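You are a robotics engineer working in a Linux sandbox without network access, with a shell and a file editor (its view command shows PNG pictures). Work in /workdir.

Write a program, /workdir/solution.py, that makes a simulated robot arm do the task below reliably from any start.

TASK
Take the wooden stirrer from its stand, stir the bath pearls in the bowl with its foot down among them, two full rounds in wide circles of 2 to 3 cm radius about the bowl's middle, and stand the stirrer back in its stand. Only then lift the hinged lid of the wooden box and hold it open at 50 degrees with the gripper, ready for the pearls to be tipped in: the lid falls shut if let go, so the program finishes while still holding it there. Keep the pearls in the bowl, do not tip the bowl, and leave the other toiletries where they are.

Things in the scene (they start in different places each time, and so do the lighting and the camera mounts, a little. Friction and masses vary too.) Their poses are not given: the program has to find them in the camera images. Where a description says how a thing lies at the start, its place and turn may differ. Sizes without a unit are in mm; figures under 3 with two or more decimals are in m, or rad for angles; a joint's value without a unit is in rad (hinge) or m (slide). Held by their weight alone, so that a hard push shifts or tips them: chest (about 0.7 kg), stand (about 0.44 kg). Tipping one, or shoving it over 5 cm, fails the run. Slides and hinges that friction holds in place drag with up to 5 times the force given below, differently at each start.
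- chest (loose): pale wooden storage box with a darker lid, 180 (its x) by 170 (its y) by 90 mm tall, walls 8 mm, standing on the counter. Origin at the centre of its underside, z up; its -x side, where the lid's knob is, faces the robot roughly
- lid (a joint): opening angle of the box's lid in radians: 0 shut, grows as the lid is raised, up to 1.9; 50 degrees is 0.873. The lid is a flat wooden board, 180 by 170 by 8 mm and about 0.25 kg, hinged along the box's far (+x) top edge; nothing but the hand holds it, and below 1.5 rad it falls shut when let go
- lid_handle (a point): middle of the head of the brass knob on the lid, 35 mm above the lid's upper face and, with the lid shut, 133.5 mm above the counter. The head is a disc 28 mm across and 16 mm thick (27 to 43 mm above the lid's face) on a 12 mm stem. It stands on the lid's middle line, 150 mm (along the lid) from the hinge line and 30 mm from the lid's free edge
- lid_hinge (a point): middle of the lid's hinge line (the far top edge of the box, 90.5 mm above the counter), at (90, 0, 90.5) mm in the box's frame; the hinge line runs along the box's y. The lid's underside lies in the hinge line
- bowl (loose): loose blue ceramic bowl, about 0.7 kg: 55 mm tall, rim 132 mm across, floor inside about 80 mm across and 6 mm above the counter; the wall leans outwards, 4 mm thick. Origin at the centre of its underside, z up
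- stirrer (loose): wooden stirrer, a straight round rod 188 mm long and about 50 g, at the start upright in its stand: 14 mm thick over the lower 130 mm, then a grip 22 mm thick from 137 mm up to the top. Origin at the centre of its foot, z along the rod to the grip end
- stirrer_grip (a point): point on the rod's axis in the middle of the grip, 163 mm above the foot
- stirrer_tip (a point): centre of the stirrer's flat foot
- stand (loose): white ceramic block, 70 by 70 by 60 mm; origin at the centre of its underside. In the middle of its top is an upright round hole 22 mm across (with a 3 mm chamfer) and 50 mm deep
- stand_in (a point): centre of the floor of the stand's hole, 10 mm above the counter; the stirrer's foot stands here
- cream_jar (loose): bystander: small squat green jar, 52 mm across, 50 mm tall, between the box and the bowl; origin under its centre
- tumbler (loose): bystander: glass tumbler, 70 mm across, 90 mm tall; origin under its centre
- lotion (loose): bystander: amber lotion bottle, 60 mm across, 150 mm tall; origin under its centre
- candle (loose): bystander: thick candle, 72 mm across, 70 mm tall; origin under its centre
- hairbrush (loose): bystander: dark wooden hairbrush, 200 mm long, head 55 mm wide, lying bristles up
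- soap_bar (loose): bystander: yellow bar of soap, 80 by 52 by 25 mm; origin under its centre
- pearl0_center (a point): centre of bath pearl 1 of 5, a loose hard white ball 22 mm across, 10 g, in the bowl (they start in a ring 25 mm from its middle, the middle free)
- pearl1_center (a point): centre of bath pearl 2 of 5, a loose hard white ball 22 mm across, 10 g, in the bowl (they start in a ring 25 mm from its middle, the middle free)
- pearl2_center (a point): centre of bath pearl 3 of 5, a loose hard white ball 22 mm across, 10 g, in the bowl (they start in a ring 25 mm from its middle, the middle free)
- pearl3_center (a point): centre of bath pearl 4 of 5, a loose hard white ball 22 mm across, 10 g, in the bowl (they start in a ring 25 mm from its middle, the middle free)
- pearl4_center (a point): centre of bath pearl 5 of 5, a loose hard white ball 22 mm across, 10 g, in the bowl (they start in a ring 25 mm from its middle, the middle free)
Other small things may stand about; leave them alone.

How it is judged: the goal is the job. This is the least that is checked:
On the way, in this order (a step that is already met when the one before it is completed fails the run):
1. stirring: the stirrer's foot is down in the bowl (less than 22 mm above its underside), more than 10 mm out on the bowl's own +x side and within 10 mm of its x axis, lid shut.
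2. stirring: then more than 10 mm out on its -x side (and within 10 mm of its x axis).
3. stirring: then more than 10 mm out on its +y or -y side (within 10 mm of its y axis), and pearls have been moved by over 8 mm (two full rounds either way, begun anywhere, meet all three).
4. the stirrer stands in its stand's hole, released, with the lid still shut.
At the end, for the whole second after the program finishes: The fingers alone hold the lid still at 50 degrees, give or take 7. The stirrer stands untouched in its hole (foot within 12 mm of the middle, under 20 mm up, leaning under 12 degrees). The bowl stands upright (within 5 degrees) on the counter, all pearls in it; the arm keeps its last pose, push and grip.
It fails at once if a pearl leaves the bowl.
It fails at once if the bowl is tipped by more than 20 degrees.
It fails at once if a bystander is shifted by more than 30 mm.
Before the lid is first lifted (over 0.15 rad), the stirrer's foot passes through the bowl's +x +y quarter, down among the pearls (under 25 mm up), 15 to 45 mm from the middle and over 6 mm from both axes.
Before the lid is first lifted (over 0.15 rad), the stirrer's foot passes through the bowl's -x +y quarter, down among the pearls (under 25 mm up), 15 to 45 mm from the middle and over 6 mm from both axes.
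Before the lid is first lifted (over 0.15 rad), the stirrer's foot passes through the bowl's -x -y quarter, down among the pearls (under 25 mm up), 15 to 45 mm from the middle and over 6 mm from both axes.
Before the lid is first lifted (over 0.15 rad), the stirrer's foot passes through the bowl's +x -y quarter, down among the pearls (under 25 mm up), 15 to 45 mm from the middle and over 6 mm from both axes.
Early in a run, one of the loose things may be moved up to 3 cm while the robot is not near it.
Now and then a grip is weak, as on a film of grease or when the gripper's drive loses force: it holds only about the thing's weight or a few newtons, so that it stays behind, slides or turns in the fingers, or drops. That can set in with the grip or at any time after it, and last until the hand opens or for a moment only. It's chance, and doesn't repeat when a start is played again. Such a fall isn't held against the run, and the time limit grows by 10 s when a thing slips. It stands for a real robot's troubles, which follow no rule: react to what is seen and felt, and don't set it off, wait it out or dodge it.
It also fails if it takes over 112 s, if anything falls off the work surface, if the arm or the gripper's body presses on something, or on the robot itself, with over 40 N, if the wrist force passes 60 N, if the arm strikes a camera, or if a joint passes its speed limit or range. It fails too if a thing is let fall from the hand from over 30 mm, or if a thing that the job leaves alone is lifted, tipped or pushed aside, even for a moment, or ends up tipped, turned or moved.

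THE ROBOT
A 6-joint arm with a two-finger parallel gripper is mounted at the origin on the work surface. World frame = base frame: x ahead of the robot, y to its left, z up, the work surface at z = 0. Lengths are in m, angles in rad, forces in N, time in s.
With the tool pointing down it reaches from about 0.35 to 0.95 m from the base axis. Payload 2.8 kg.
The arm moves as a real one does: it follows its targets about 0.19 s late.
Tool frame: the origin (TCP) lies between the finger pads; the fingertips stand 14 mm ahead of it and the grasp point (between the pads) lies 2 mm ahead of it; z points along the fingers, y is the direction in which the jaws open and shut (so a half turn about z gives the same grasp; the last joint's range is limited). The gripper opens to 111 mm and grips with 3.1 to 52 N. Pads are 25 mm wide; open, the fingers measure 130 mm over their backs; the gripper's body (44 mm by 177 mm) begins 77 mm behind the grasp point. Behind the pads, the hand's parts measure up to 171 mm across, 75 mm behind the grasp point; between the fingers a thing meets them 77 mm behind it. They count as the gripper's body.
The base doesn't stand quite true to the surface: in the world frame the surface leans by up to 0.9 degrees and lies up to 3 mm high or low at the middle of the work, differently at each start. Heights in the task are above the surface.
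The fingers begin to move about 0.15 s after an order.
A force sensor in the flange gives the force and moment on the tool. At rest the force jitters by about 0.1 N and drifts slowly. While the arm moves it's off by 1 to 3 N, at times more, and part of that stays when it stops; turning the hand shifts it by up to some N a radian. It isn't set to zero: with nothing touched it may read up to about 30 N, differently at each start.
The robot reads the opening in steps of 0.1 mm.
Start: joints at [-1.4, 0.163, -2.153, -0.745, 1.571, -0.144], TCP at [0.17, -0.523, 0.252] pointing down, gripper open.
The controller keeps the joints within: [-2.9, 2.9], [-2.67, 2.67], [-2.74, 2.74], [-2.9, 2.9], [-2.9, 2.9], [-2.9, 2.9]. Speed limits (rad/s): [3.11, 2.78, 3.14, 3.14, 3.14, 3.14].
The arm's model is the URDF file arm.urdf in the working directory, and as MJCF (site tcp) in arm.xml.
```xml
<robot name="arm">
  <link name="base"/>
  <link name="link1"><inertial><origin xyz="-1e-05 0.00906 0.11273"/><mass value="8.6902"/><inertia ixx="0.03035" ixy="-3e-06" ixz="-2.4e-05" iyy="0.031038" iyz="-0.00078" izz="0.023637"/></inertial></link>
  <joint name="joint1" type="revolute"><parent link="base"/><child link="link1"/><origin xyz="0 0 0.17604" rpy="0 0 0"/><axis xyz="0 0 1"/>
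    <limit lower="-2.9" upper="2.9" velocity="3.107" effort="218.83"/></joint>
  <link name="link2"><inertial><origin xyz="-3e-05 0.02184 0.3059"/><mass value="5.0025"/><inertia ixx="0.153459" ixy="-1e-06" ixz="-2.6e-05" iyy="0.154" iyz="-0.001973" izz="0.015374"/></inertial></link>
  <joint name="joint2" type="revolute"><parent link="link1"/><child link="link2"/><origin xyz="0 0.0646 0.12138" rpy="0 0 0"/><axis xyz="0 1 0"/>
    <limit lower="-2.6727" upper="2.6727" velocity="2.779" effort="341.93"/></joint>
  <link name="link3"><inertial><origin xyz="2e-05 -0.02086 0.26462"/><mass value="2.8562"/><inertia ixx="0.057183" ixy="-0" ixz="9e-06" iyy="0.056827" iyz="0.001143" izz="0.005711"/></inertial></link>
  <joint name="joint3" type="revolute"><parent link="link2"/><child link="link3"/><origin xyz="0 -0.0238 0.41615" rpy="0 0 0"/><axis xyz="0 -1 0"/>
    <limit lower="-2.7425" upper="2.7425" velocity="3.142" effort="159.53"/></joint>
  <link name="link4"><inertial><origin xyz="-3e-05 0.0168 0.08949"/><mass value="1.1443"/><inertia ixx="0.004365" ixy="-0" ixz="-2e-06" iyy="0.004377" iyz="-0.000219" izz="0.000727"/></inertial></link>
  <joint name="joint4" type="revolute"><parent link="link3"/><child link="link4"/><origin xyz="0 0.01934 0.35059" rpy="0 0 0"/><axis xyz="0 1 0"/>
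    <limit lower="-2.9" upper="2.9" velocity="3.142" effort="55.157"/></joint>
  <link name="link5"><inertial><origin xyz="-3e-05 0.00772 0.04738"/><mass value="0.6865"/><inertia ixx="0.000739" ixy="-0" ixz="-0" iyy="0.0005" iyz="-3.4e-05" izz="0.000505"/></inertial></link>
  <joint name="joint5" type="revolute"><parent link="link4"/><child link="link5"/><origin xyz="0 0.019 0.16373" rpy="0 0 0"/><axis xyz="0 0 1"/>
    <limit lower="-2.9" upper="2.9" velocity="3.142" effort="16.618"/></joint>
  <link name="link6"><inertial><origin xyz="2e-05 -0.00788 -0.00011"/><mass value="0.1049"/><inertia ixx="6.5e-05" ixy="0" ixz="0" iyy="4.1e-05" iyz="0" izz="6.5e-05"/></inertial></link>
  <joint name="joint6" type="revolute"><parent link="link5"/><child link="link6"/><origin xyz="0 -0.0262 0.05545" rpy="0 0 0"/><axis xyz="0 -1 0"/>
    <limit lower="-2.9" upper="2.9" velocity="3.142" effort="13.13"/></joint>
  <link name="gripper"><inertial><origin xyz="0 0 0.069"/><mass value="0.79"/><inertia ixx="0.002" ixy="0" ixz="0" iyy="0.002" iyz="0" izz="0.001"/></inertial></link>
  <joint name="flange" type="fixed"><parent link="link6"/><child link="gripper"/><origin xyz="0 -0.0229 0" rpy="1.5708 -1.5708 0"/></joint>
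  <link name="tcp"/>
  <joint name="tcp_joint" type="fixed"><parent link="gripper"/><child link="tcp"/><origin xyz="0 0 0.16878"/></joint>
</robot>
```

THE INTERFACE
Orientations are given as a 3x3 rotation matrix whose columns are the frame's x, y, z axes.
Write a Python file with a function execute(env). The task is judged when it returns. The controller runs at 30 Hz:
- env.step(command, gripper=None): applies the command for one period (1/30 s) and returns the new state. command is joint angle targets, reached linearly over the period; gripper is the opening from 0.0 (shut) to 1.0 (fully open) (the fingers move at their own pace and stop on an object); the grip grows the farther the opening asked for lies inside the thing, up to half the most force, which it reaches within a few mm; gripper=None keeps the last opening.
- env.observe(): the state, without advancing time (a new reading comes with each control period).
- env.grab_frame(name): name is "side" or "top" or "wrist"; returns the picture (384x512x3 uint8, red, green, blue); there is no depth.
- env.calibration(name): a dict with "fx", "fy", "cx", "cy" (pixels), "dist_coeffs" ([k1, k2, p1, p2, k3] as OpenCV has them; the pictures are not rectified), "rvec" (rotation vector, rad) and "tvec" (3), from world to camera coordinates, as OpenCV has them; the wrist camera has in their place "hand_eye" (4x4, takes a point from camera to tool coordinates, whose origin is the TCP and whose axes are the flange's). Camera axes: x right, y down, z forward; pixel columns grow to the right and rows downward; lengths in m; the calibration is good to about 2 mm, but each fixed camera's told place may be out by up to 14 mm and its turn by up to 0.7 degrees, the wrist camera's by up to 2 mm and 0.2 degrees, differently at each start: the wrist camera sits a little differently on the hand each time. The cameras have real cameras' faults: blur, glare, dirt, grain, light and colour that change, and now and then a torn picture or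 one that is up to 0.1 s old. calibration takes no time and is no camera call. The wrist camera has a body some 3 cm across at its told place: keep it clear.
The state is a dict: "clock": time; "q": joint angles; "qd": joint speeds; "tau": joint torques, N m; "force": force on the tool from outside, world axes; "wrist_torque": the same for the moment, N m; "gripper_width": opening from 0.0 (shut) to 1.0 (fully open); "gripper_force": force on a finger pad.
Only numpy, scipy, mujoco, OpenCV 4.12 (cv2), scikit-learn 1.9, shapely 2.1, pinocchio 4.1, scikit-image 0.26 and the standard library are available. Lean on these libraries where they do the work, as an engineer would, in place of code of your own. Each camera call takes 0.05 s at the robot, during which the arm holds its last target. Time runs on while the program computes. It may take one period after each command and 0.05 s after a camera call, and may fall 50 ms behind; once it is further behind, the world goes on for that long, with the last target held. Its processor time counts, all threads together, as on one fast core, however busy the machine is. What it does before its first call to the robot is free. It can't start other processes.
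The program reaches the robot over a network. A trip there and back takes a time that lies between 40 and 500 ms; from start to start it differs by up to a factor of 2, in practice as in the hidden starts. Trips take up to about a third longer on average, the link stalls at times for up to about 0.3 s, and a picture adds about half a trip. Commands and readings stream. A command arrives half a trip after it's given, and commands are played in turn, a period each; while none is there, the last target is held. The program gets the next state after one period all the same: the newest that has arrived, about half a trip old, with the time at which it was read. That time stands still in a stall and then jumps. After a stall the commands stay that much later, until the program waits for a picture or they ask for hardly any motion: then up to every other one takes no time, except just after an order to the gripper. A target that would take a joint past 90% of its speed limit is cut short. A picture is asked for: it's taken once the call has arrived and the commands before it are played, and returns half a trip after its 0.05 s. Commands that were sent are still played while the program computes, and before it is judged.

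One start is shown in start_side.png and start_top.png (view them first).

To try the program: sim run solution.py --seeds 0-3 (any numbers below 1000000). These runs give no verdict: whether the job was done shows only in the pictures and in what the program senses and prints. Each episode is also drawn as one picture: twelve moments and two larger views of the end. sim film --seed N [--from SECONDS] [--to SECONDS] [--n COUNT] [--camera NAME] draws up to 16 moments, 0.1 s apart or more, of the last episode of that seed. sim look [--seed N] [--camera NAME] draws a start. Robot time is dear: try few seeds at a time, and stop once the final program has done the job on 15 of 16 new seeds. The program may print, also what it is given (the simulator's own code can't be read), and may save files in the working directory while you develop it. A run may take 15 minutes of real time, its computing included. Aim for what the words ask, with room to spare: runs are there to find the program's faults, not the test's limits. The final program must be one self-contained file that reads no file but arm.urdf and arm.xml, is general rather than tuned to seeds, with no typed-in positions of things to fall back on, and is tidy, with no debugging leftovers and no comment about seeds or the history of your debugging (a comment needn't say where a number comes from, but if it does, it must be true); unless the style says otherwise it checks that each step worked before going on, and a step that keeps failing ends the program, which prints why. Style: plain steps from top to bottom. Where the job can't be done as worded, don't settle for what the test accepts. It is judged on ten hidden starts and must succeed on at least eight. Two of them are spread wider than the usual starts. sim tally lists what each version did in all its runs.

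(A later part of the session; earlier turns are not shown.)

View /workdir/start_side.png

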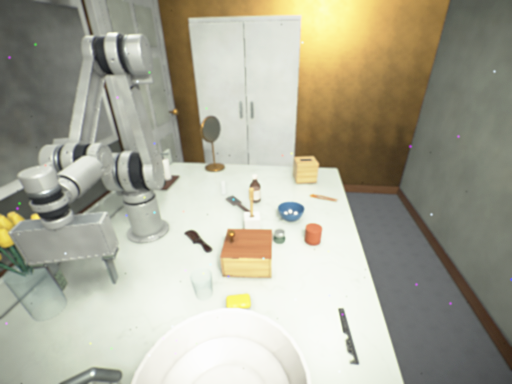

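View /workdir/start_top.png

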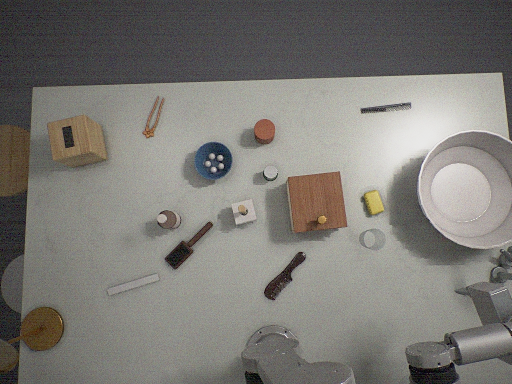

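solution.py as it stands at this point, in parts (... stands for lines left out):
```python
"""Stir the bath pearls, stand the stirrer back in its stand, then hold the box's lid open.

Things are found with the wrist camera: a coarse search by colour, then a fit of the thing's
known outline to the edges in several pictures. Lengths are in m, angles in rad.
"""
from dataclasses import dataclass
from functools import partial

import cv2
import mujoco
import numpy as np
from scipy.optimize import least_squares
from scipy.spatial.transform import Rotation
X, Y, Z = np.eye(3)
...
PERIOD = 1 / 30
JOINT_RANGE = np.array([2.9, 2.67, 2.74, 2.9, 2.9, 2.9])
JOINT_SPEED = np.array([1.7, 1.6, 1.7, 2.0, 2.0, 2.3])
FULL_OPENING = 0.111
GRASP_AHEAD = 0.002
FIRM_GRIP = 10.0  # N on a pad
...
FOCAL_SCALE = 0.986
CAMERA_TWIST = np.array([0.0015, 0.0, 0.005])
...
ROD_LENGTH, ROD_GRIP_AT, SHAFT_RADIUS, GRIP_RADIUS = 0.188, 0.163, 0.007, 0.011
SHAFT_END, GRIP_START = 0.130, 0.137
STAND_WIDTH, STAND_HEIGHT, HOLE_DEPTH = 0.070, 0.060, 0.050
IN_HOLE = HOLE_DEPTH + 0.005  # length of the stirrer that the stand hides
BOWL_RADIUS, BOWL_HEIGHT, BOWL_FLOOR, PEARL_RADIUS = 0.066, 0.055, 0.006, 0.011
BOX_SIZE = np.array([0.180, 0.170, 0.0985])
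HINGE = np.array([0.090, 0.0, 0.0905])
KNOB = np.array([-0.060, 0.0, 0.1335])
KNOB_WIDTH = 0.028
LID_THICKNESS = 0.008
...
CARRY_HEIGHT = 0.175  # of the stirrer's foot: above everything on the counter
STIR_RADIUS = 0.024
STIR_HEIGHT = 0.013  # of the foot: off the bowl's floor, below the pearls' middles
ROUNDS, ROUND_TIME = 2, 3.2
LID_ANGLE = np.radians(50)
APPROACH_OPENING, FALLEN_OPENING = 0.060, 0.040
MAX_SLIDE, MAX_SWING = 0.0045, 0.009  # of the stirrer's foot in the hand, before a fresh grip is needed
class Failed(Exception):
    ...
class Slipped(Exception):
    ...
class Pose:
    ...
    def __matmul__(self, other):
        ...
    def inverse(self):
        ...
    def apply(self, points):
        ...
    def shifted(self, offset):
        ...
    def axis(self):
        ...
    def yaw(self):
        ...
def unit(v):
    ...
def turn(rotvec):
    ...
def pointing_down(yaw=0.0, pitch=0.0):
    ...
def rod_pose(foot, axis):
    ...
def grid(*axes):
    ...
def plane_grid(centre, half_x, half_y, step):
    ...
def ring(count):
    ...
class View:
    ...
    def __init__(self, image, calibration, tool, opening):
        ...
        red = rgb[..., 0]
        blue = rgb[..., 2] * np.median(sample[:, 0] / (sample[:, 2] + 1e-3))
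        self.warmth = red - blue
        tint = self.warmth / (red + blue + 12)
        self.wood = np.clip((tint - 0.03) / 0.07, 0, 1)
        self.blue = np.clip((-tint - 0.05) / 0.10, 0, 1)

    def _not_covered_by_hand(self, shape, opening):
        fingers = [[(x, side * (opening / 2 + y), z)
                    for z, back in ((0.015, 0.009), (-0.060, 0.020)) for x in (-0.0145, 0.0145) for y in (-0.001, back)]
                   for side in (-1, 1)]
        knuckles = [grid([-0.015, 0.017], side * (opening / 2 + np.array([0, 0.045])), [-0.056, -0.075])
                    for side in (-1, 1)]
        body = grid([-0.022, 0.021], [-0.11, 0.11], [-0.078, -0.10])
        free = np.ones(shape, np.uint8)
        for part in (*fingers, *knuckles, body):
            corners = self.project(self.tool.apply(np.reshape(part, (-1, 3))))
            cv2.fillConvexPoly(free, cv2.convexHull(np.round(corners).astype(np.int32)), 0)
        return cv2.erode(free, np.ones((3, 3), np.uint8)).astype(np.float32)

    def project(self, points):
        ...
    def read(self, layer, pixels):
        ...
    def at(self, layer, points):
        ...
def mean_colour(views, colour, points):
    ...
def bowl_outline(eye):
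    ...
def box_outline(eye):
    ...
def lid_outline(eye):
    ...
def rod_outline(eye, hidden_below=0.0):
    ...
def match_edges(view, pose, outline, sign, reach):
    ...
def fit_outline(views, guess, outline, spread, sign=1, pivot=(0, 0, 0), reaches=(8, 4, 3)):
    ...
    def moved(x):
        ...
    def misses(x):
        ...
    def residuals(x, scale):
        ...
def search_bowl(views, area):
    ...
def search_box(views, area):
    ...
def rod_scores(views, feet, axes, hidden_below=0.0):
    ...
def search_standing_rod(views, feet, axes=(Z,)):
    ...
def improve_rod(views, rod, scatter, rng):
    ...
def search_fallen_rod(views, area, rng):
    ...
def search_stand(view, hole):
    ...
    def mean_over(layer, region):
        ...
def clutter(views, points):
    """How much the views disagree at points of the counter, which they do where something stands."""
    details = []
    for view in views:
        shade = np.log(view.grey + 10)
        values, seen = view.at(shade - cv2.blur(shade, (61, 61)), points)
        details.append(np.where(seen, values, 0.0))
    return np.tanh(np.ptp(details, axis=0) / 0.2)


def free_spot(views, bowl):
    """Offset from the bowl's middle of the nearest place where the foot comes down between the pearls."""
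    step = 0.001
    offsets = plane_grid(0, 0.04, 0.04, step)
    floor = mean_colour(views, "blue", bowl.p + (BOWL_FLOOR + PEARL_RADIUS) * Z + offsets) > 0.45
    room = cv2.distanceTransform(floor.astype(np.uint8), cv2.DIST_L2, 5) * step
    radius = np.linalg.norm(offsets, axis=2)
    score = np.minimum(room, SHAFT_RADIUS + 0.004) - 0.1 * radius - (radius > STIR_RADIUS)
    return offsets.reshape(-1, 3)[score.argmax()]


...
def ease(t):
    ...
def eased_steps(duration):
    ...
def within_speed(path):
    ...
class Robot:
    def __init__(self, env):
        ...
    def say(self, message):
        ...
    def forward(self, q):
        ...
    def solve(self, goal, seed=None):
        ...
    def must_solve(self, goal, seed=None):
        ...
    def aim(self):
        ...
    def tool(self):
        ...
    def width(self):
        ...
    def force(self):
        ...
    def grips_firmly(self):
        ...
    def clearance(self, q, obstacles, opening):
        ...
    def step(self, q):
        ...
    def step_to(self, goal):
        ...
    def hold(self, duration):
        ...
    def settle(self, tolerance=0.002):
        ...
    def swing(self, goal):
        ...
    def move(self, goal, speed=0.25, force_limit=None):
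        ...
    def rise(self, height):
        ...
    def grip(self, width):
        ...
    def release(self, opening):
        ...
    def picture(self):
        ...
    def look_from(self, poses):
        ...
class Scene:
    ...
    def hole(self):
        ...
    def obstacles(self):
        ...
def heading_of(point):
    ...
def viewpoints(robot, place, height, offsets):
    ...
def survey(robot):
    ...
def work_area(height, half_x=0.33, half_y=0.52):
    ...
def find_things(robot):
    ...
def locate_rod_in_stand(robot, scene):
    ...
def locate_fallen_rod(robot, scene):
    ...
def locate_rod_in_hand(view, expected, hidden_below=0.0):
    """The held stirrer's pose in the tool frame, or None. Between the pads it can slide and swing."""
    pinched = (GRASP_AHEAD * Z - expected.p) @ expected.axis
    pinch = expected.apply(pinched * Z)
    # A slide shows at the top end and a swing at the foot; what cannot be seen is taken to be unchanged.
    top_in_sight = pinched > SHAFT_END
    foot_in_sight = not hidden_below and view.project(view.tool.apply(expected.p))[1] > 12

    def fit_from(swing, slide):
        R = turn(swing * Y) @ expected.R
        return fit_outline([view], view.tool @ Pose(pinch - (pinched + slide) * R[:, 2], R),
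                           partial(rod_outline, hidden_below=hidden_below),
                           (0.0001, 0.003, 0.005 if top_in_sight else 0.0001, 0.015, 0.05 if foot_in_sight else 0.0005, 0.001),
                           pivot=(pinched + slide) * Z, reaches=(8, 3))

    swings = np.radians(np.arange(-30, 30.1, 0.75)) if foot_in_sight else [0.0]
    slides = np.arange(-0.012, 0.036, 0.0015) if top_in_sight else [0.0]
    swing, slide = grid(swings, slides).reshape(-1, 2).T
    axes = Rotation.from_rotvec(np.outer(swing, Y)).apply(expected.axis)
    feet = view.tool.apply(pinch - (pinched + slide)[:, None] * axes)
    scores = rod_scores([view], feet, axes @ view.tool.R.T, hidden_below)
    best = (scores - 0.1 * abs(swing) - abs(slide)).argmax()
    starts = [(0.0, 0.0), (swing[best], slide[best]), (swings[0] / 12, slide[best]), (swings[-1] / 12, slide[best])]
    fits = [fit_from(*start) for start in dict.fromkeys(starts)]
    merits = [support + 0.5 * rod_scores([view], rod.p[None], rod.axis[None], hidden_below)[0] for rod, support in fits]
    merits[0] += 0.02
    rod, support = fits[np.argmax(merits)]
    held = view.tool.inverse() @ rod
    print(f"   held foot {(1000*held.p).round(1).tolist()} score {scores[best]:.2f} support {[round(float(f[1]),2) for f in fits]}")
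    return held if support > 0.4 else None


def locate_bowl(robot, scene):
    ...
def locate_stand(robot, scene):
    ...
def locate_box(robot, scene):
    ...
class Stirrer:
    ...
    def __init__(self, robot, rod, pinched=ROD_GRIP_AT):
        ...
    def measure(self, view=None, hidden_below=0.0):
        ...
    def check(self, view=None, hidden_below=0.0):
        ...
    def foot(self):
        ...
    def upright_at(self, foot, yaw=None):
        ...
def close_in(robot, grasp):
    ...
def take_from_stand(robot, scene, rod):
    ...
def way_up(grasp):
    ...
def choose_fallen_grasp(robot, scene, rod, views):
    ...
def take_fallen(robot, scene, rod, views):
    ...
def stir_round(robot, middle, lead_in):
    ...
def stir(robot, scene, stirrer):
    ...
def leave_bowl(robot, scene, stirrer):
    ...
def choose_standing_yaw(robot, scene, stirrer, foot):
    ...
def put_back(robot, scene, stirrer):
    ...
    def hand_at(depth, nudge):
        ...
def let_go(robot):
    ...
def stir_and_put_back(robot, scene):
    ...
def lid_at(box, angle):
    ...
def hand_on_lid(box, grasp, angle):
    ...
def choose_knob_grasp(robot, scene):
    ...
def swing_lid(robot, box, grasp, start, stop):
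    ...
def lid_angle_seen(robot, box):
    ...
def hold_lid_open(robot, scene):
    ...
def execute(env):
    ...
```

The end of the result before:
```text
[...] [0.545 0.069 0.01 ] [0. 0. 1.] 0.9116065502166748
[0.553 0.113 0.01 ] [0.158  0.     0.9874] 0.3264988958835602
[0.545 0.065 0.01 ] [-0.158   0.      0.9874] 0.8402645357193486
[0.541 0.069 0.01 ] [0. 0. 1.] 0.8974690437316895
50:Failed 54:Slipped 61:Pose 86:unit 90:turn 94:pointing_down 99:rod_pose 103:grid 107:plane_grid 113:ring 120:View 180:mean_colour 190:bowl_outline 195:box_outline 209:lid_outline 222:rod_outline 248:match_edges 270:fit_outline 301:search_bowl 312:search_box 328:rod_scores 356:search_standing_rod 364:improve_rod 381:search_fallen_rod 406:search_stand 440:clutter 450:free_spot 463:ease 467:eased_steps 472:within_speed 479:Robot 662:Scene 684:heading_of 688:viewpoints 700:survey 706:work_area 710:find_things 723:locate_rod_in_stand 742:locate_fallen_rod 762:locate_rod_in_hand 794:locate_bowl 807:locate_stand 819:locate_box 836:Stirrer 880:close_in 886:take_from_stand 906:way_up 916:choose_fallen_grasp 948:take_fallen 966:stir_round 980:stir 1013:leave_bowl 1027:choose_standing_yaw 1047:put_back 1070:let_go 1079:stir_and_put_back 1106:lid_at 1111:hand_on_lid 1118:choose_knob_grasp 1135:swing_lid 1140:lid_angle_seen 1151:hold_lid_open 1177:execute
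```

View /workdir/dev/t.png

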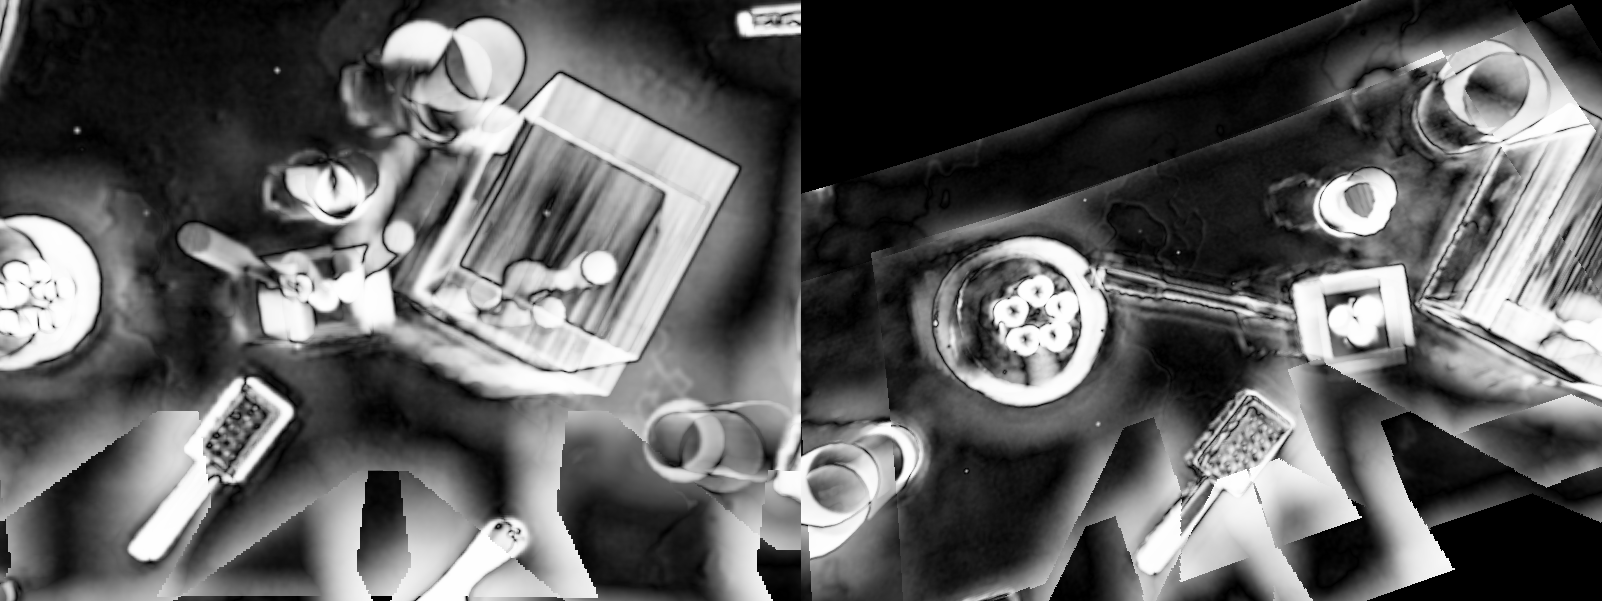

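```bash
cd /workdir; python3 - <<'E'
import re
s=open('solution.py').read()
def rep(a,b):
    global s
    assert s.count(a)==1,a
    s=s.replace(a,b)
def between(a,b,new):
    global s
    i=s.index(a);j=s.index(b,i);s=s[:i]+new+s[j:]
between("    details = []\n","def free_spot",'''    values, seen = zip(*(view.at(view.detail, points) for view in views))
    spread = np.max(values, axis=0, where=seen, initial=-np.inf) - np.min(values, axis=0, where=seen, initial=np.inf)
    return np.tanh(np.maximum(spread, 0) / 0.2)


''')
rep('''    def _not_covered_by_hand''','''    @cached_property
    def detail(self):
        """Brightness relative to the surroundings, which exposure and soft shadows hardly change."""
        shade = np.log(self.grey + 10)
        return shade - cv2.blur(shade * self.free, (61, 61)) / (cv2.blur(self.free, (61, 61)) + 1e-3)

    def _not_covered_by_hand''')
rep("from functools import partial","from functools import cached_property, partial")
s=re.sub(r'    print\(f"   held foot.*\n','',s); s=re.sub(r'    print\("   hinge".*\n','',s)
rep('''    held = view.tool.inverse() @ rod
    return held if support > 0.4 else None''','''    return view.tool.inverse() @ rod if support > 0.4 else None''')
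open('solution.py','w').write(s)
E
sed -n 455,1200p solution.py
```

```text
    step = 0.001
    offsets = plane_grid(0, 0.04, 0.04, step)
    floor = mean_colour(views, "blue", bowl.p + (BOWL_FLOOR + PEARL_RADIUS) * Z + offsets) > 0.45
    room = cv2.distanceTransform(floor.astype(np.uint8), cv2.DIST_L2, 5) * step
    radius = np.linalg.norm(offsets, axis=2)
    score = np.minimum(room, SHAFT_RADIUS + 0.004) - 0.1 * radius - (radius > STIR_RADIUS)
    return offsets.reshape(-1, 3)[score.argmax()]


# ---------------------------------------------------------------- the robot

def ease(t):
    return t ** 3 * (10 - 15 * t + 6 * t * t)


def eased_steps(duration):
    count = max(int(np.ceil(duration / PERIOD)), 1)
    return ease(np.arange(1, count + 1) / count)


def within_speed(path):
    """The targets after the first, stretched in time if a joint would be too fast."""
    slower = max(1.0, abs(np.diff(path, axis=0) / JOINT_SPEED).max() / PERIOD)
    ticks = np.linspace(0, len(path) - 1, int(np.ceil(len(path) * slower)))[1:]
    return np.stack([np.interp(ticks, np.arange(len(path)), joint) for joint in np.transpose(path)], axis=1)


class Robot:
    def __init__(self, env):
        self.model = mujoco.MjModel.from_xml_path("arm.xml")
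        self.data = mujoco.MjData(self.model)
        self.env = env
        self.calibration = env.calibration("wrist")
        self.camera_place = np.asarray(self.calibration["hand_eye"])[:3, 3]
        self.state = env.observe()
        self.target = np.array(self.state["q"])
        self.opening = FULL_OPENING
        self.held_width = None

    def say(self, message):
        print(f"[{self.state['clock']:5.1f} s] {message}")

    def forward(self, q):
        self.data.qpos[:] = q
        mujoco.mj_kinematics(self.model, self.data)
        return Pose(self.data.site_xpos[0].copy(), self.data.site_xmat[0].reshape(3, 3).copy())

    def solve(self, goal, seed=None):
        """Joint angles for a tool pose, near `seed` or else elbow up; None if out of reach."""
        if seed is None:
            heading = np.arctan2(goal.p[1], goal.p[0]) - 0.15
            spin = (heading - np.arctan2(goal.R[0, 1], -goal.R[1, 1]) + np.pi) % (2 * np.pi) - np.pi
            seed = [heading, 0.2, -2.0, -0.63, np.pi / 2, spin]
        q, jacobian = np.array(seed, float), np.zeros((6, 6))
        for _ in range(40):
            pose = self.forward(q)
            error = np.r_[goal.p - pose.p, cv2.Rodrigues(goal.R @ pose.R.T)[0].ravel()]
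            if abs(error).max() < 3e-5:
                usual_posture = q[2] < -0.2 and 0.3 < q[4] < np.pi - 0.3
                return q if usual_posture and (abs(q) < JOINT_RANGE - 0.01).all() else None
            mujoco.mj_comPos(self.model, self.data)
            mujoco.mj_jacSite(self.model, self.data, jacobian[:3], jacobian[3:], 0)
            change = jacobian.T @ np.linalg.solve(jacobian @ jacobian.T + 1e-5 * np.eye(6), error)
            q += change * min(1.0, 0.3 / abs(change).max())
        return None

    def must_solve(self, goal, seed=None):
        q = self.solve(goal, seed)
        if q is None:
            raise Failed(f"the hand cannot reach {goal.p.round(3)}")
        return q

    @property
    def aim(self):
        """The tool pose last asked for."""
        return self.forward(self.target)

    @property
    def tool(self):
        """The tool pose last measured."""
        return self.forward(self.state["q"])

    @property
    def width(self):
        return self.state["gripper_width"] * FULL_OPENING

    @property
    def force(self):
        return np.array(self.state["force"])

    @property
    def grips_firmly(self):
        return self.state["gripper_force"] > FIRM_GRIP

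    def clearance(self, q, obstacles, opening):
        """Rough distance from the hand and wrist to the obstacles and to low things on the counter."""
        tool = self.forward(q)
        body = tool.apply(grid([-0.022, 0.022], np.linspace(-0.089, 0.089, 7), [-0.075, -0.14]).reshape(-1, 3))
        camera = tool.apply(self.camera_place)
        wrist = np.linspace(self.data.body("link4").xpos, self.data.body("link6").xpos, 5)
        fingers = tool.apply([(x, side * (opening / 2 + back), z) for x in (-0.013, 0.0, 0.013) for side in (-1, 1)
                              for z, back in ((0.014, 0.0), (0.014, 0.010), (-0.02, 0.014), (-0.055, 0.018), (-0.058, 0.045))])
        parts = [(body, 0.0), (camera[None], 0.025), (wrist, 0.06)]
        room = min(points[:, 2].min() - radius - 0.06 for points, radius in parts)
        for points, radius in parts + [(fingers, 0.0)]:
            for pose, size in obstacles:
                beyond = abs(pose.inverse().apply(points) - size[2] / 2 * Z) - np.divide(size, 2)
                distance = np.linalg.norm(np.maximum(beyond, 0), axis=1) + np.minimum(beyond.max(axis=1), 0)
                room = min(room, distance.min() - radius)
        return room

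    def step(self, q):
        self.target = q
        self.state = self.env.step(q, self.opening / FULL_OPENING)
        if self.held_width and self.width < self.held_width / 2:
            self.held_width = None
            raise Slipped("it is gone from the fingers")

    def step_to(self, goal):
        self.step(self.must_solve(goal, self.target))

    def hold(self, duration):
        for _ in range(round(duration / PERIOD)):
            self.step(self.target)

    def settle(self, tolerance=0.002):
        for _ in range(45):
            if np.linalg.norm(self.tool.p - self.aim.p) < tolerance and abs(self.state["qd"]).max() < 10 * tolerance:
                return
            self.step(self.target)

    def swing(self, goal):
        """Move in joint space without sagging; only for use above everything on the counter."""
        start, change = self.target, self.must_solve(goal) - self.target
        lowest = min(self.aim.p[2], goal.p[2])
        path = [start]
        for s in eased_steps(max(0.7, 1.875 * abs(change / JOINT_SPEED).max())):
            q = start + s * change
            pose = self.forward(q)
            raised = self.solve(pose.shifted(max(lowest - pose.p[2], 0.0) * Z), q)
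            path.append(q if raised is None else raised)
        for q in within_speed(path):
            self.step(q)

    def move(self, goal, speed=0.25, force_limit=None):
        """Move in a straight line. Returns False, having backed off, if the force limit is met."""
        start = self.aim
        shift, rotation = goal.p - start.p, Rotation.from_matrix(goal.R @ start.R.T).as_rotvec()
        duration = max(0.35 + np.linalg.norm(shift) / speed, 1.5 * np.linalg.norm(rotation))
        path = [self.target]
        for s in eased_steps(duration):
            path.append(self.must_solve(Pose(start.p + s * shift, turn(s * rotation) @ start.R), path[-1]))
        path = within_speed(path)

        if force_limit is None:
            for q in path:
                self.step(q)
            return True
        free = self.force
        for q in [*path, *[path[-1]] * 12]:
            self.step(q)
            if np.linalg.norm(self.force - free) > force_limit:
                self.move(self.tool.shifted(-0.002 * unit(shift)), speed=1.0)
                return False
        return True

    def rise(self, height):
        aim = self.aim
        if aim.p[2] < height:
            self.move(aim.shifted((height - aim.p[2]) * Z))

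    def grip(self, width):
        """Close on a thing of the given width; from then on every step checks that it is still there."""
        self.opening = 0.0
        widths = []
        for _ in range(75):
            self.step(self.target)
            widths.append(self.width)
            stopped = len(widths) > 8 and np.ptp(widths[-5:]) < 0.0003
            if stopped and (self.state["gripper_force"] > 0.1 or self.width < width / 2):
                break
        if abs(self.width - width) > 0.004:
            raise Slipped(f"the fingers closed to {self.width * 1000:.0f} mm")
        self.held_width = self.width

    def release(self, opening):
        self.held_width = None
        self.opening = opening
        for _ in range(60):
            self.step(self.target)
            if self.width > opening - 0.004:
                return

    def picture(self):
        self.settle()
        image = self.env.grab_frame("wrist")
        self.state = self.env.observe()
        return View(image, self.calibration, self.tool, self.width)

    def look_from(self, poses):
        views = []
        for pose in poses:
            self.swing(pose)
            views.append(self.picture())
        return views


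# ---------------------------------------------------------------- finding things

@dataclass
class Scene:
    """What is known of the things, updated whenever one is seen again."""
    bowl: Pose
    box: Pose
    stand: Pose
    first_views: list
    rounds_stirred: int = 0

    @property
    def hole(self):
        """Centre of the floor of the stand's hole."""
        return self.stand.p + (STAND_HEIGHT - HOLE_DEPTH) * Z

    def obstacles(self):
        """Upright blocks, each a pose at its base and a size."""
        knob = self.box.shifted(self.box.R @ (KNOB * [1, 1, 0]))
        bowl_strips = [(Pose(self.bowl.p, turn(yaw * Z)), (2 * BOWL_RADIUS, 0.8 * BOWL_RADIUS, BOWL_HEIGHT))
                       for yaw in np.radians([0, 45, 90, 135])]
        return [(self.box, BOX_SIZE), (knob, (KNOB_WIDTH, KNOB_WIDTH, KNOB[2] + 0.008)),
                (self.stand, (STAND_WIDTH, STAND_WIDTH, STAND_HEIGHT)), *bowl_strips]


def heading_of(point):
    return np.arctan2(point[1], point[0])


def viewpoints(robot, place, height, offsets):
    """Tool-down poses at (outward, left) offsets from `place`, starting with the nearer end."""
    yaw = heading_of(place)
    poses = []
    for outward, left in offsets:
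        p = place + turn(yaw * Z) @ [outward, left, 0]
        p[:2] *= np.clip(np.hypot(*p[:2]), 0.39, 0.85) / np.hypot(*p[:2])
        poses.append(Pose(np.array([p[0], p[1], height]), pointing_down(yaw)))
    nearer_first = np.linalg.norm(poses[0].p - robot.aim.p) <= np.linalg.norm(poses[-1].p - robot.aim.p)
    return poses if nearer_first else poses[::-1]


def survey(robot):
    """Three pictures that cover the part of the counter in front of the robot."""
    return robot.look_from(Pose(np.array([x, y, 0.44]), pointing_down(0, 0.33))
                           for x, y in ((0.38, -0.20), (0.44, 0.0), (0.38, 0.20)))


def work_area(height, half_x=0.33, half_y=0.52):
    return plane_grid(np.array([0.56, 0.0, height]), half_x, half_y, 0.005)


def find_things(robot):
    for _ in range(3):
        views = survey(robot)
        bowl, bowl_score = search_bowl(views, work_area(BOWL_HEIGHT))
        box, box_score = search_box(views, work_area(BOX_SIZE[2]))
        rod, rod_score = search_standing_rod(views, work_area(STAND_HEIGHT - HOLE_DEPTH, 0.24, 0.40))
        robot.say(f"bowl at {bowl.p[:2].round(2)} ({bowl_score:.2f}), box at {box.p[:2].round(2)} ({box_score:.2f}), "
                  f"stirrer at {rod.p[:2].round(2)} ({rod_score:.2f})")
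        if min(bowl_score, box_score, rod_score) > 0.3:
            return Scene(bowl, box, Pose(rod.p * [1, 1, 0], np.eye(3)), views)
    raise Failed("the bowl, the box and the stirrer cannot all be made out")


def locate_rod_in_stand(robot, scene):
    """The stirrer's pose if it is in the stand, else None."""
    for _ in range(2):
        views = robot.look_from(viewpoints(robot, scene.hole, 0.255, [(-0.02, -0.07), (-0.02, 0.07)]))
        guess, score = search_standing_rod(views, plane_grid(scene.hole, 0.044, 0.044, 0.004), [Z, *unit(Z + 0.16 * ring(8))])
        rod, support = fit_outline(views, guess, partial(rod_outline, hidden_below=IN_HOLE),
                                   (0.02, 0.02, 0.01, 0.15, 0.15, 0.001), pivot=ROD_GRIP_AT * Z, reaches=(14, 8, 4, 3))
        lean = np.degrees(np.arccos(rod.axis[2]))
        if support > 0.45 and lean < 12 and abs(rod.p[2] - scene.hole[2]) < 0.015:
            robot.say(f"stirrer in its stand at {rod.p.round(4)}, leaning {lean:.1f} degrees (fit {support:.2f}) score {score:.2f}")
            return rod
        stand, score = search_stand(views[-1], scene.hole)
        if score > 0.7:
            robot.say("the stand is empty")
            scene.stand = stand
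            break
    return None


def locate_fallen_rod(robot, scene):
    """The stirrer's pose wherever it lies, or None, and the pictures of its surroundings."""
    rng = np.random.default_rng(0)
    views = survey(robot)
    for view, first in zip(views, scene.first_views):
        view.wood *= 1 - cv2.dilate(first.wood, np.ones((3, 3), np.uint8))
    rough, score = search_fallen_rod(views, work_area(0.0), rng)
    if score < 0.15:
        return None, views
    middle = rough.apply(ROD_LENGTH / 2 * Z)
    robot.say(f"stirrer seen near {middle.round(2)} ({score:.2f})")
    views = robot.look_from(viewpoints(robot, middle, 0.27, [(-0.09, -0.07), (-0.01, 0.0), (-0.09, 0.07)]))
    rough, score = improve_rod(views, rough, 0.006, rng)
    other_way = rod_pose(rough.apply(ROD_LENGTH * Z), -rough.axis)
    rod, support = max((fit_outline(views, guess, rod_outline, (0.01, 0.01, 0.02, 0.1, 0.1, 0.001), pivot=ROD_LENGTH / 2 * Z)
                        for guess in (rough, other_way)), key=lambda fit: fit[1])
    robot.say(f"stirrer's foot at {rod.p.round(3)}, axis {rod.axis.round(2)} (fit {support:.2f})")
    return (rod if support > 0.3 else None), views


def locate_rod_in_hand(view, expected, hidden_below=0.0):
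    """The held stirrer's pose in the tool frame, or None. Between the pads it can slide and swing."""
    pinched = (GRASP_AHEAD * Z - expected.p) @ expected.axis
    pinch = expected.apply(pinched * Z)
    # A slide shows at the top end and a swing at the foot; what cannot be seen is taken to be unchanged.
    top_in_sight = pinched > SHAFT_END
    foot_in_sight = not hidden_below and view.project(view.tool.apply(expected.p))[1] > 12

    def fit_from(swing, slide):
        R = turn(swing * Y) @ expected.R
        return fit_outline([view], view.tool @ Pose(pinch - (pinched + slide) * R[:, 2], R),
                           partial(rod_outline, hidden_below=hidden_below),
                           (0.0001, 0.003, 0.005 if top_in_sight else 0.0001, 0.015, 0.05 if foot_in_sight else 0.0005, 0.001),
                           pivot=(pinched + slide) * Z, reaches=(8, 3))

    swings = np.radians(np.arange(-30, 30.1, 0.75)) if foot_in_sight else [0.0]
    slides = np.arange(-0.012, 0.036, 0.0015) if top_in_sight else [0.0]
    swing, slide = grid(swings, slides).reshape(-1, 2).T
    axes = Rotation.from_rotvec(np.outer(swing, Y)).apply(expected.axis)
    feet = view.tool.apply(pinch - (pinched + slide)[:, None] * axes)
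    scores = rod_scores([view], feet, axes @ view.tool.R.T, hidden_below)
    best = (scores - 0.1 * abs(swing) - abs(slide)).argmax()
    starts = [(0.0, 0.0), (swing[best], slide[best]), (swings[0] / 12, slide[best]), (swings[-1] / 12, slide[best])]
    fits = [fit_from(*start) for start in dict.fromkeys(starts)]
< truncated lines 335-413 >
...lf.robot.say(f"weak grip: the stirrer swung {swing * 1000:.0f} mm and slid {slide * 1000:.0f} mm "
                           f"at {self.robot.state['gripper_force']:.0f} N")
            self.slipped = True

    @property
    def foot(self):
        return self.robot.aim.apply(self.pose.p)

    def upright_at(self, foot, yaw=None):
        """Tool pose that holds the stirrer upright with its foot at `foot`."""
        R = pointing_down(heading_of(foot) if yaw is None else yaw, np.arctan2(self.pose.axis[0], -self.pose.axis[2]))
        return Pose(foot - R @ self.pose.p, R)


def close_in(robot, grasp):
    if not robot.move(grasp, speed=0.1, force_limit=8):
        raise Slipped("the hand met something on the way down")
    robot.settle()


def take_from_stand(robot, scene, rod):
    # The hand leans with the stirrer, except towards the base, where the elbow would run out of range.
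    outward = unit(rod.p * [1, 1, 0])
    lean = rod_pose(rod.p, unit(rod.axis - min(rod.axis @ outward, 0.0) * outward))
    grasp = Pose(rod.apply((ROD_GRIP_AT + GRASP_AHEAD) * Z), lean.R @ pointing_down(heading_of(outward)))
    robot.opening = APPROACH_OPENING
    robot.move(grasp.shifted(0.065 * rod.axis))
    close_in(robot, grasp)
    stirrer = Stirrer(robot, rod)
    stirrer.measure(hidden_below=IN_HOLE)
    scene.stand.p = np.r_[rod.apply(HOLE_DEPTH / 2 * Z)[:2], stirrer.foot[2] - (STAND_HEIGHT - HOLE_DEPTH)]
    robot.move(grasp.shifted(0.015 * rod.axis), speed=0.1)
    stirrer.check(hidden_below=IN_HOLE - 0.015)
    if stirrer.slipped:
        robot.move(robot.aim.shifted(-max(stirrer.foot[2] - scene.hole[2] - 0.003, 0) * rod.axis), speed=0.1)
        raise Slipped("the stirrer did not come along")
    robot.move(grasp.shifted((CARRY_HEIGHT - rod.p[2]) * rod.axis), speed=0.2)
    return stirrer


def way_up(grasp):
    """Two tool poses above a low grasp, drawn towards the middle of the arm's reach."""
    distance = np.hypot(*grasp.p[:2])
    shift = (np.clip(distance, 0.49, 0.72) - distance) * unit(grasp.p * [1, 1, 0])
    # While the fingers are still low they move only along the stirrer.
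    along = np.cross(Z, grasp.R[:, 1])
    return (grasp.shifted(np.clip(0.6 * shift @ along, -0.04, 0.04) * along + 0.06 * Z),
            grasp.shifted(shift + max(0.24 - grasp.p[2], 0.12) * Z))


def choose_fallen_grasp(robot, scene, rod, views):
    """Where along the fallen stirrer to grip and the tool pose for it, slanting towards the foot."""
    obstacles = scene.obstacles()
    counter = min(rod.p[2] - SHAFT_RADIUS, rod.apply(ROD_LENGTH * Z)[2] - GRIP_RADIUS, scene.stand.p[2] + 0.003)
    towards_foot = heading_of(-rod.axis)
    beside = grid(np.linspace(-0.025, 0.02, 10), np.outer([-1, 1], np.linspace(0.02, 0.045, 6)).ravel(), [0.0])[:, :, 0]
    # A grip on the shaft needs some slant, or the camera would come too low once the stirrer is upright.
    choices = [(pinched, [33, 25, 12, 0]) for pinched in (0.160, 0.176, 0.148)]
    if abs(rod.axis[2]) < 0.25:
        choices += [(0.112, [33, 25, 12]), (0.095, [33, 25, 12]), (0.080, [33, 25, 18])]
    options = []
    for pinched, slants in choices:
        point = rod.apply(pinched * Z)
        crowded = clutter(views, np.r_[point[:2], counter] + beside @ turn(towards_foot * Z).T).mean()
        for skew, slant in np.radians(grid([0, -15, 15], slants).reshape(-1, 2)):
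            R = pointing_down(towards_foot + skew, slant)
            tcp = point - GRASP_AHEAD * R[:, 2]
            tcp[2] = max(tcp[2], counter + 0.002 + 0.014 * np.cos(slant) + 0.0125 * np.sin(slant))
            q, *higher = (robot.solve(pose) for pose in (Pose(tcp, R), *way_up(Pose(tcp, R))))
            if all(joints is not None for joints in (q, *higher)):
                room = min(robot.clearance(q, obstacles, FALLEN_OPENING), 0.010)
                cost = 0.03 * crowded + 0.1 * abs(skew) + 0.05 * abs(pinched - 0.16) - 0.01 * slant
                options.append((room - cost, room, pinched, Pose(tcp, R)))
    if not options:
        raise Failed("the stirrer lies out of reach")
    _, room, pinched, grasp = max(options, key=lambda option: option[0])
    robot.say(f"gripping it {pinched * 1000:.0f} mm from the foot, with {room * 1000:.0f} mm of room")
    if room < -0.004:
        raise Failed("there is no room for the hand where the stirrer lies")
    return pinched, grasp


def take_fallen(robot, scene, rod, views):
    pinched, grasp = choose_fallen_grasp(robot, scene, rod, views)
    robot.opening = FALLEN_OPENING
    above, high = way_up(grasp)
    robot.swing(high)
    robot.move(above)
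    if not robot.move(grasp.shifted(0.2 * (above.p - grasp.p)), speed=0.06, force_limit=8):
        raise Slipped("the hand met something on the way down")
    robot.move(grasp, speed=0.015, force_limit=6)
    robot.settle()
    stirrer = Stirrer(robot, rod, pinched)
    robot.move(above, speed=0.15)
    robot.move(high)
    robot.rise(0.33)
    stirrer.measure()
    return stirrer


def stir_round(robot, middle, lead_in):
    """Ease the hand onto the circle about the tool pose `middle` over `lead_in` turns, then go all the way round."""
    offset = robot.aim.p - middle.p
    radius, angle = np.hypot(*offset[:2]), heading_of(offset)
    turns = lead_in + 1.05
    ramp = 0.4
    duration = turns * ROUND_TIME + ramp
    clock = np.arange(PERIOD, duration, PERIOD)
    progress = np.cumsum(np.minimum(1, np.minimum(clock, duration - clock) / ramp))
    for done in turns * progress / progress[-1]:
        spoke = radius + ease(min(done / lead_in, 1.0)) * (STIR_RADIUS - radius)
        robot.step_to(middle.shifted(spoke * turn((angle + 2 * np.pi * done) * Z) @ X))


def stir(robot, scene, stirrer):
    """Stir the rounds that are still to do. A round counts only if the stirrer has not slipped in it."""
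    views = locate_bowl(robot, scene)
    stirrer.check(views[-1])
    if stirrer.slipped:
        return
    start = scene.bowl.p
    middle = stirrer.upright_at(start + STIR_HEIGHT * Z)
    entry = middle.shifted(free_spot(views, scene.bowl))
    robot.move(entry.shifted((CARRY_HEIGHT - 0.03) * Z))
    robot.move(entry.shifted(0.024 * Z))
    if not robot.move(entry, speed=0.04, force_limit=5):
        robot.say("the foot came down on something")
        return
    lead_in = 0.6
    while scene.rounds_stirred < ROUNDS:
        # Pinched pearls nudge the bowl. The circle follows it, but only so far that the bowl cannot wander off.
        drift = (scene.bowl.p - start) * [1, 1, 0]
        stir_round(robot, middle.shifted(unit(drift) * min(np.linalg.norm(drift), 0.005)), lead_in)
        view = robot.picture()
        bowl, support = fit_outline([view], scene.bowl, bowl_outline, (0.02, 0.02, 0.0002, 0.001, 0.001, 0.001),
                                    sign=-1, reaches=(16, 8, 3))
        if support > 0.5:
            scene.bowl = bowl
        stirrer.check(view)
        if stirrer.slipped:
            return
        scene.rounds_stirred += 1
        lead_in = 0.2
        robot.say(f"round {scene.rounds_stirred} stirred; "
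                  f"the bowl is {np.linalg.norm(scene.bowl.p - start) * 1000:.0f} mm from its place")


def leave_bowl(robot, scene, stirrer):
    """Lift the stirrer out. If it has slipped down there, first make sure that it comes along at all."""
    if stirrer.slipped and stirrer.foot[2] < BOWL_HEIGHT:
        robot.move(robot.aim.shifted(0.010 * Z), speed=0.1)
        _, slide = stirrer.measure()
        if slide > MAX_SLIDE:
            robot.say("the stirrer stays behind: gripping it afresh where it stands")
            robot.move(stirrer.upright_at(np.r_[stirrer.foot[:2], scene.bowl.p[2] + BOWL_FLOOR]), speed=0.1)
            robot.settle()
            robot.release(stirrer.width + 0.010)
            robot.grip(stirrer.width)
    robot.rise(robot.aim.p[2] + CARRY_HEIGHT - stirrer.foot[2])


def choose_standing_yaw(robot, scene, stirrer, foot):
    """Turn of the hand about the upright stirrer that leaves the arm room, down to `foot` in the stand."""
    outward = heading_of(foot)
    options = []
    for aside in np.radians(np.arange(-130, 131, 10)):
        low = stirrer.upright_at(foot, outward + aside)
        joints = [robot.solve(low), robot.solve(low.shifted((CARRY_HEIGHT - foot[2]) * Z))]
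        if all(q is not None for q in joints):
            room = robot.clearance(joints[0], scene.obstacles(), APPROACH_OPENING)
            camera = low.apply(robot.camera_place)
            below_camera = plane_grid(camera * [1, 1, 0], 0.03, 0.03, 0.005)
            crowded = clutter(scene.first_views, below_camera).mean() if camera[2] < 0.12 else 0.0
            elbow_bend = -joints[1][2]
            options.append((min(room, 0.03) + 0.05 * min(elbow_bend, 0.6) - 0.01 * abs(aside) - 0.05 * crowded,
                            outward + aside))
    if not options:
        raise Failed("the stand is out of reach with this grip")
    return max(options)[1]


def put_back(robot, scene, stirrer):
    # Held by the shaft, the stirrer is let go a little higher, to keep the hand clear of low things.
    gap = 0.005 if stirrer.width > 2 * SHAFT_RADIUS else 0.019
    yaw = choose_standing_yaw(robot, scene, stirrer, scene.hole + gap * Z)

    def hand_at(depth, nudge):
        return stirrer.upright_at(scene.hole + nudge + (HOLE_DEPTH - depth) * Z, yaw)

    robot.swing(hand_at(HOLE_DEPTH - CARRY_HEIGHT + 0.01, 0))
    for nudge in 0.006 * np.array([0 * X, X, -X, Y, -Y]):
        robot.move(hand_at(-0.012, nudge))
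        if np.hypot(*stirrer.measure()) > 0.003:
            robot.move(hand_at(-0.012, nudge))
        # Short hops bound the force if the foot comes down beside the hole.
        if all(robot.move(hand_at(depth, nudge), speed=0.04, force_limit=5) for depth in (0.003, 0.008, 0.013)):
            robot.move(hand_at(HOLE_DEPTH - gap, nudge), speed=0.07, force_limit=8)
            robot.release(APPROACH_OPENING)
            robot.rise(0.255)
            return
        robot.say("the foot missed the hole")
    raise Failed("the stirrer does not go into its stand")


def let_go(robot):
    low = robot.aim.p[2] < 0.11
    robot.release(FALLEN_OPENING if low else APPROACH_OPENING)
    if low:
        for pose in way_up(robot.aim):
            robot.move(pose)
    robot.rise(0.26)


def stir_and_put_back(robot, scene):
    for _ in range(7):
        rod = locate_rod_in_stand(robot, scene)
        if rod is not None and scene.rounds_stirred == ROUNDS:
            robot.say("the pearls are stirred and the stirrer stands in its stand")
            return
        try:
            if rod is not None:
                stirrer = take_from_stand(robot, scene, rod)
                stir(robot, scene, stirrer)
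                leave_bowl(robot, scene, stirrer)
                stirrer.measure(locate_stand(robot, scene))
            else:
                rod, views = locate_fallen_rod(robot, scene)
                if rod is None:
                    robot.say("the stirrer is not to be seen")
                    continue
                stirrer = take_fallen(robot, scene, rod, views)
            put_back(robot, scene, stirrer)
        except Slipped as trouble:
            robot.say(f"lost the stirrer: {trouble}")
            let_go(robot)
    raise Failed("the stirring could not be finished with the stirrer back in its stand")


# ---------------------------------------------------------------- the lid

def lid_at(box, angle):
    """The lid's frame, on the hinge line."""
    return box @ Pose(HINGE, turn(angle * Y))


def hand_on_lid(box, grasp, angle):
    """Tool pose for a lid angle. Early on, the hand turns a little farther than the lid, so that
    any twist of the knob in the pads seats the box on the counter instead of lifting it."""
    extra = np.radians(4) * min(angle / np.radians(15), 1.0)
    return lid_at(box, angle) @ Pose(grasp.p, turn(extra * Y) @ grasp.R)


def choose_knob_grasp(robot, scene):
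    """Tool pose in the lid's frame, slanted so that the arm has room over the lid's whole swing."""
    standing_stirrer = scene.stand, (STAND_WIDTH, STAND_WIDTH, scene.hole[2] + ROD_LENGTH)
    options = []
    for slant in np.radians(np.arange(-10, 31, 5)):
        R = pointing_down(0, slant)
        grasp = Pose(KNOB - HINGE - GRASP_AHEAD * R[:, 2], R)
        joints = [robot.solve(hand_on_lid(scene.box, grasp, angle)) for angle in np.linspace(0, LID_ANGLE, 4)]
        if all(q is not None for q in joints):
            room = min(robot.clearance(q, [standing_stirrer], APPROACH_OPENING) for q in joints)
            elbow_bend = -joints[-1][2]
            options.append((min(room, 0.03) + 0.02 * min(elbow_bend, 0.9) - 0.005 * abs(slant), grasp))
    if not options:
        raise Failed("the lid's knob is out of reach")
    return max(options, key=lambda option: option[0])[1]


def swing_lid(robot, box, grasp, start, stop):
    for s in eased_steps(0.5 + 3.5 * abs(stop - start)):
        robot.step_to(hand_on_lid(box, grasp, start + s * (stop - start)))


def lid_angle_seen(robot, box):
    """The lid's opening angle, fitted to a picture, when it ought to be fully raised."""
    lid, support = fit_outline([robot.picture()], lid_at(box, LID_ANGLE), lid_outline,
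                               (0.003, 0.004, 0.002, 0.01, 0.1, 0.04), reaches=(14, 8, 3))
    normal = box.R.T @ lid.axis
    angle = np.arctan2(normal[0], normal[2])
    robot.say(f"lid at {np.degrees(angle):.1f} degrees (fit {support:.2f}), grip {robot.state['gripper_force']:.0f} N")
    return angle if support > 0.4 else np.nan


def hold_lid_open(robot, scene):
    for _ in range(4):
        locate_box(robot, scene)
        grasp = choose_knob_grasp(robot, scene)
        shut = hand_on_lid(scene.box, grasp, 0.0)
        try:
            robot.opening = APPROACH_OPENING
            robot.swing(shut.shifted(0.11 * Z))
            close_in(robot, shut)
            robot.grip(KNOB_WIDTH)
            swing_lid(robot, scene.box, grasp, 0, LID_ANGLE)
            angles = [lid_angle_seen(robot, scene.box)]
            for _ in range(3):
                robot.hold(0.2)
                angles.append(lid_angle_seen(robot, scene.box))
                still = abs(angles[-1] - angles[-2]) < np.radians(0.6)
                if still and abs(angles[-1] - LID_ANGLE) < np.radians(3.5) and robot.grips_firmly:
                    return
            robot.say("the lid is not held as it should be: lowering it for a fresh grip")
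            swing_lid(robot, scene.box, grasp, LID_ANGLE, np.radians(5))
        except Slipped as trouble:
            robot.say(f"lost the knob: {trouble}")
        let_go(robot)
    raise Failed("the lid could not be held open")


def execute(env):
    robot = Robot(env)
    try:
        scene = find_things(robot)
        stir_and_put_back(robot, scene)
        hold_lid_open(robot, scene)
        robot.say("done: holding the lid open")
    except Failed as reason:
        robot.say(f"giving up: {reason}")
```

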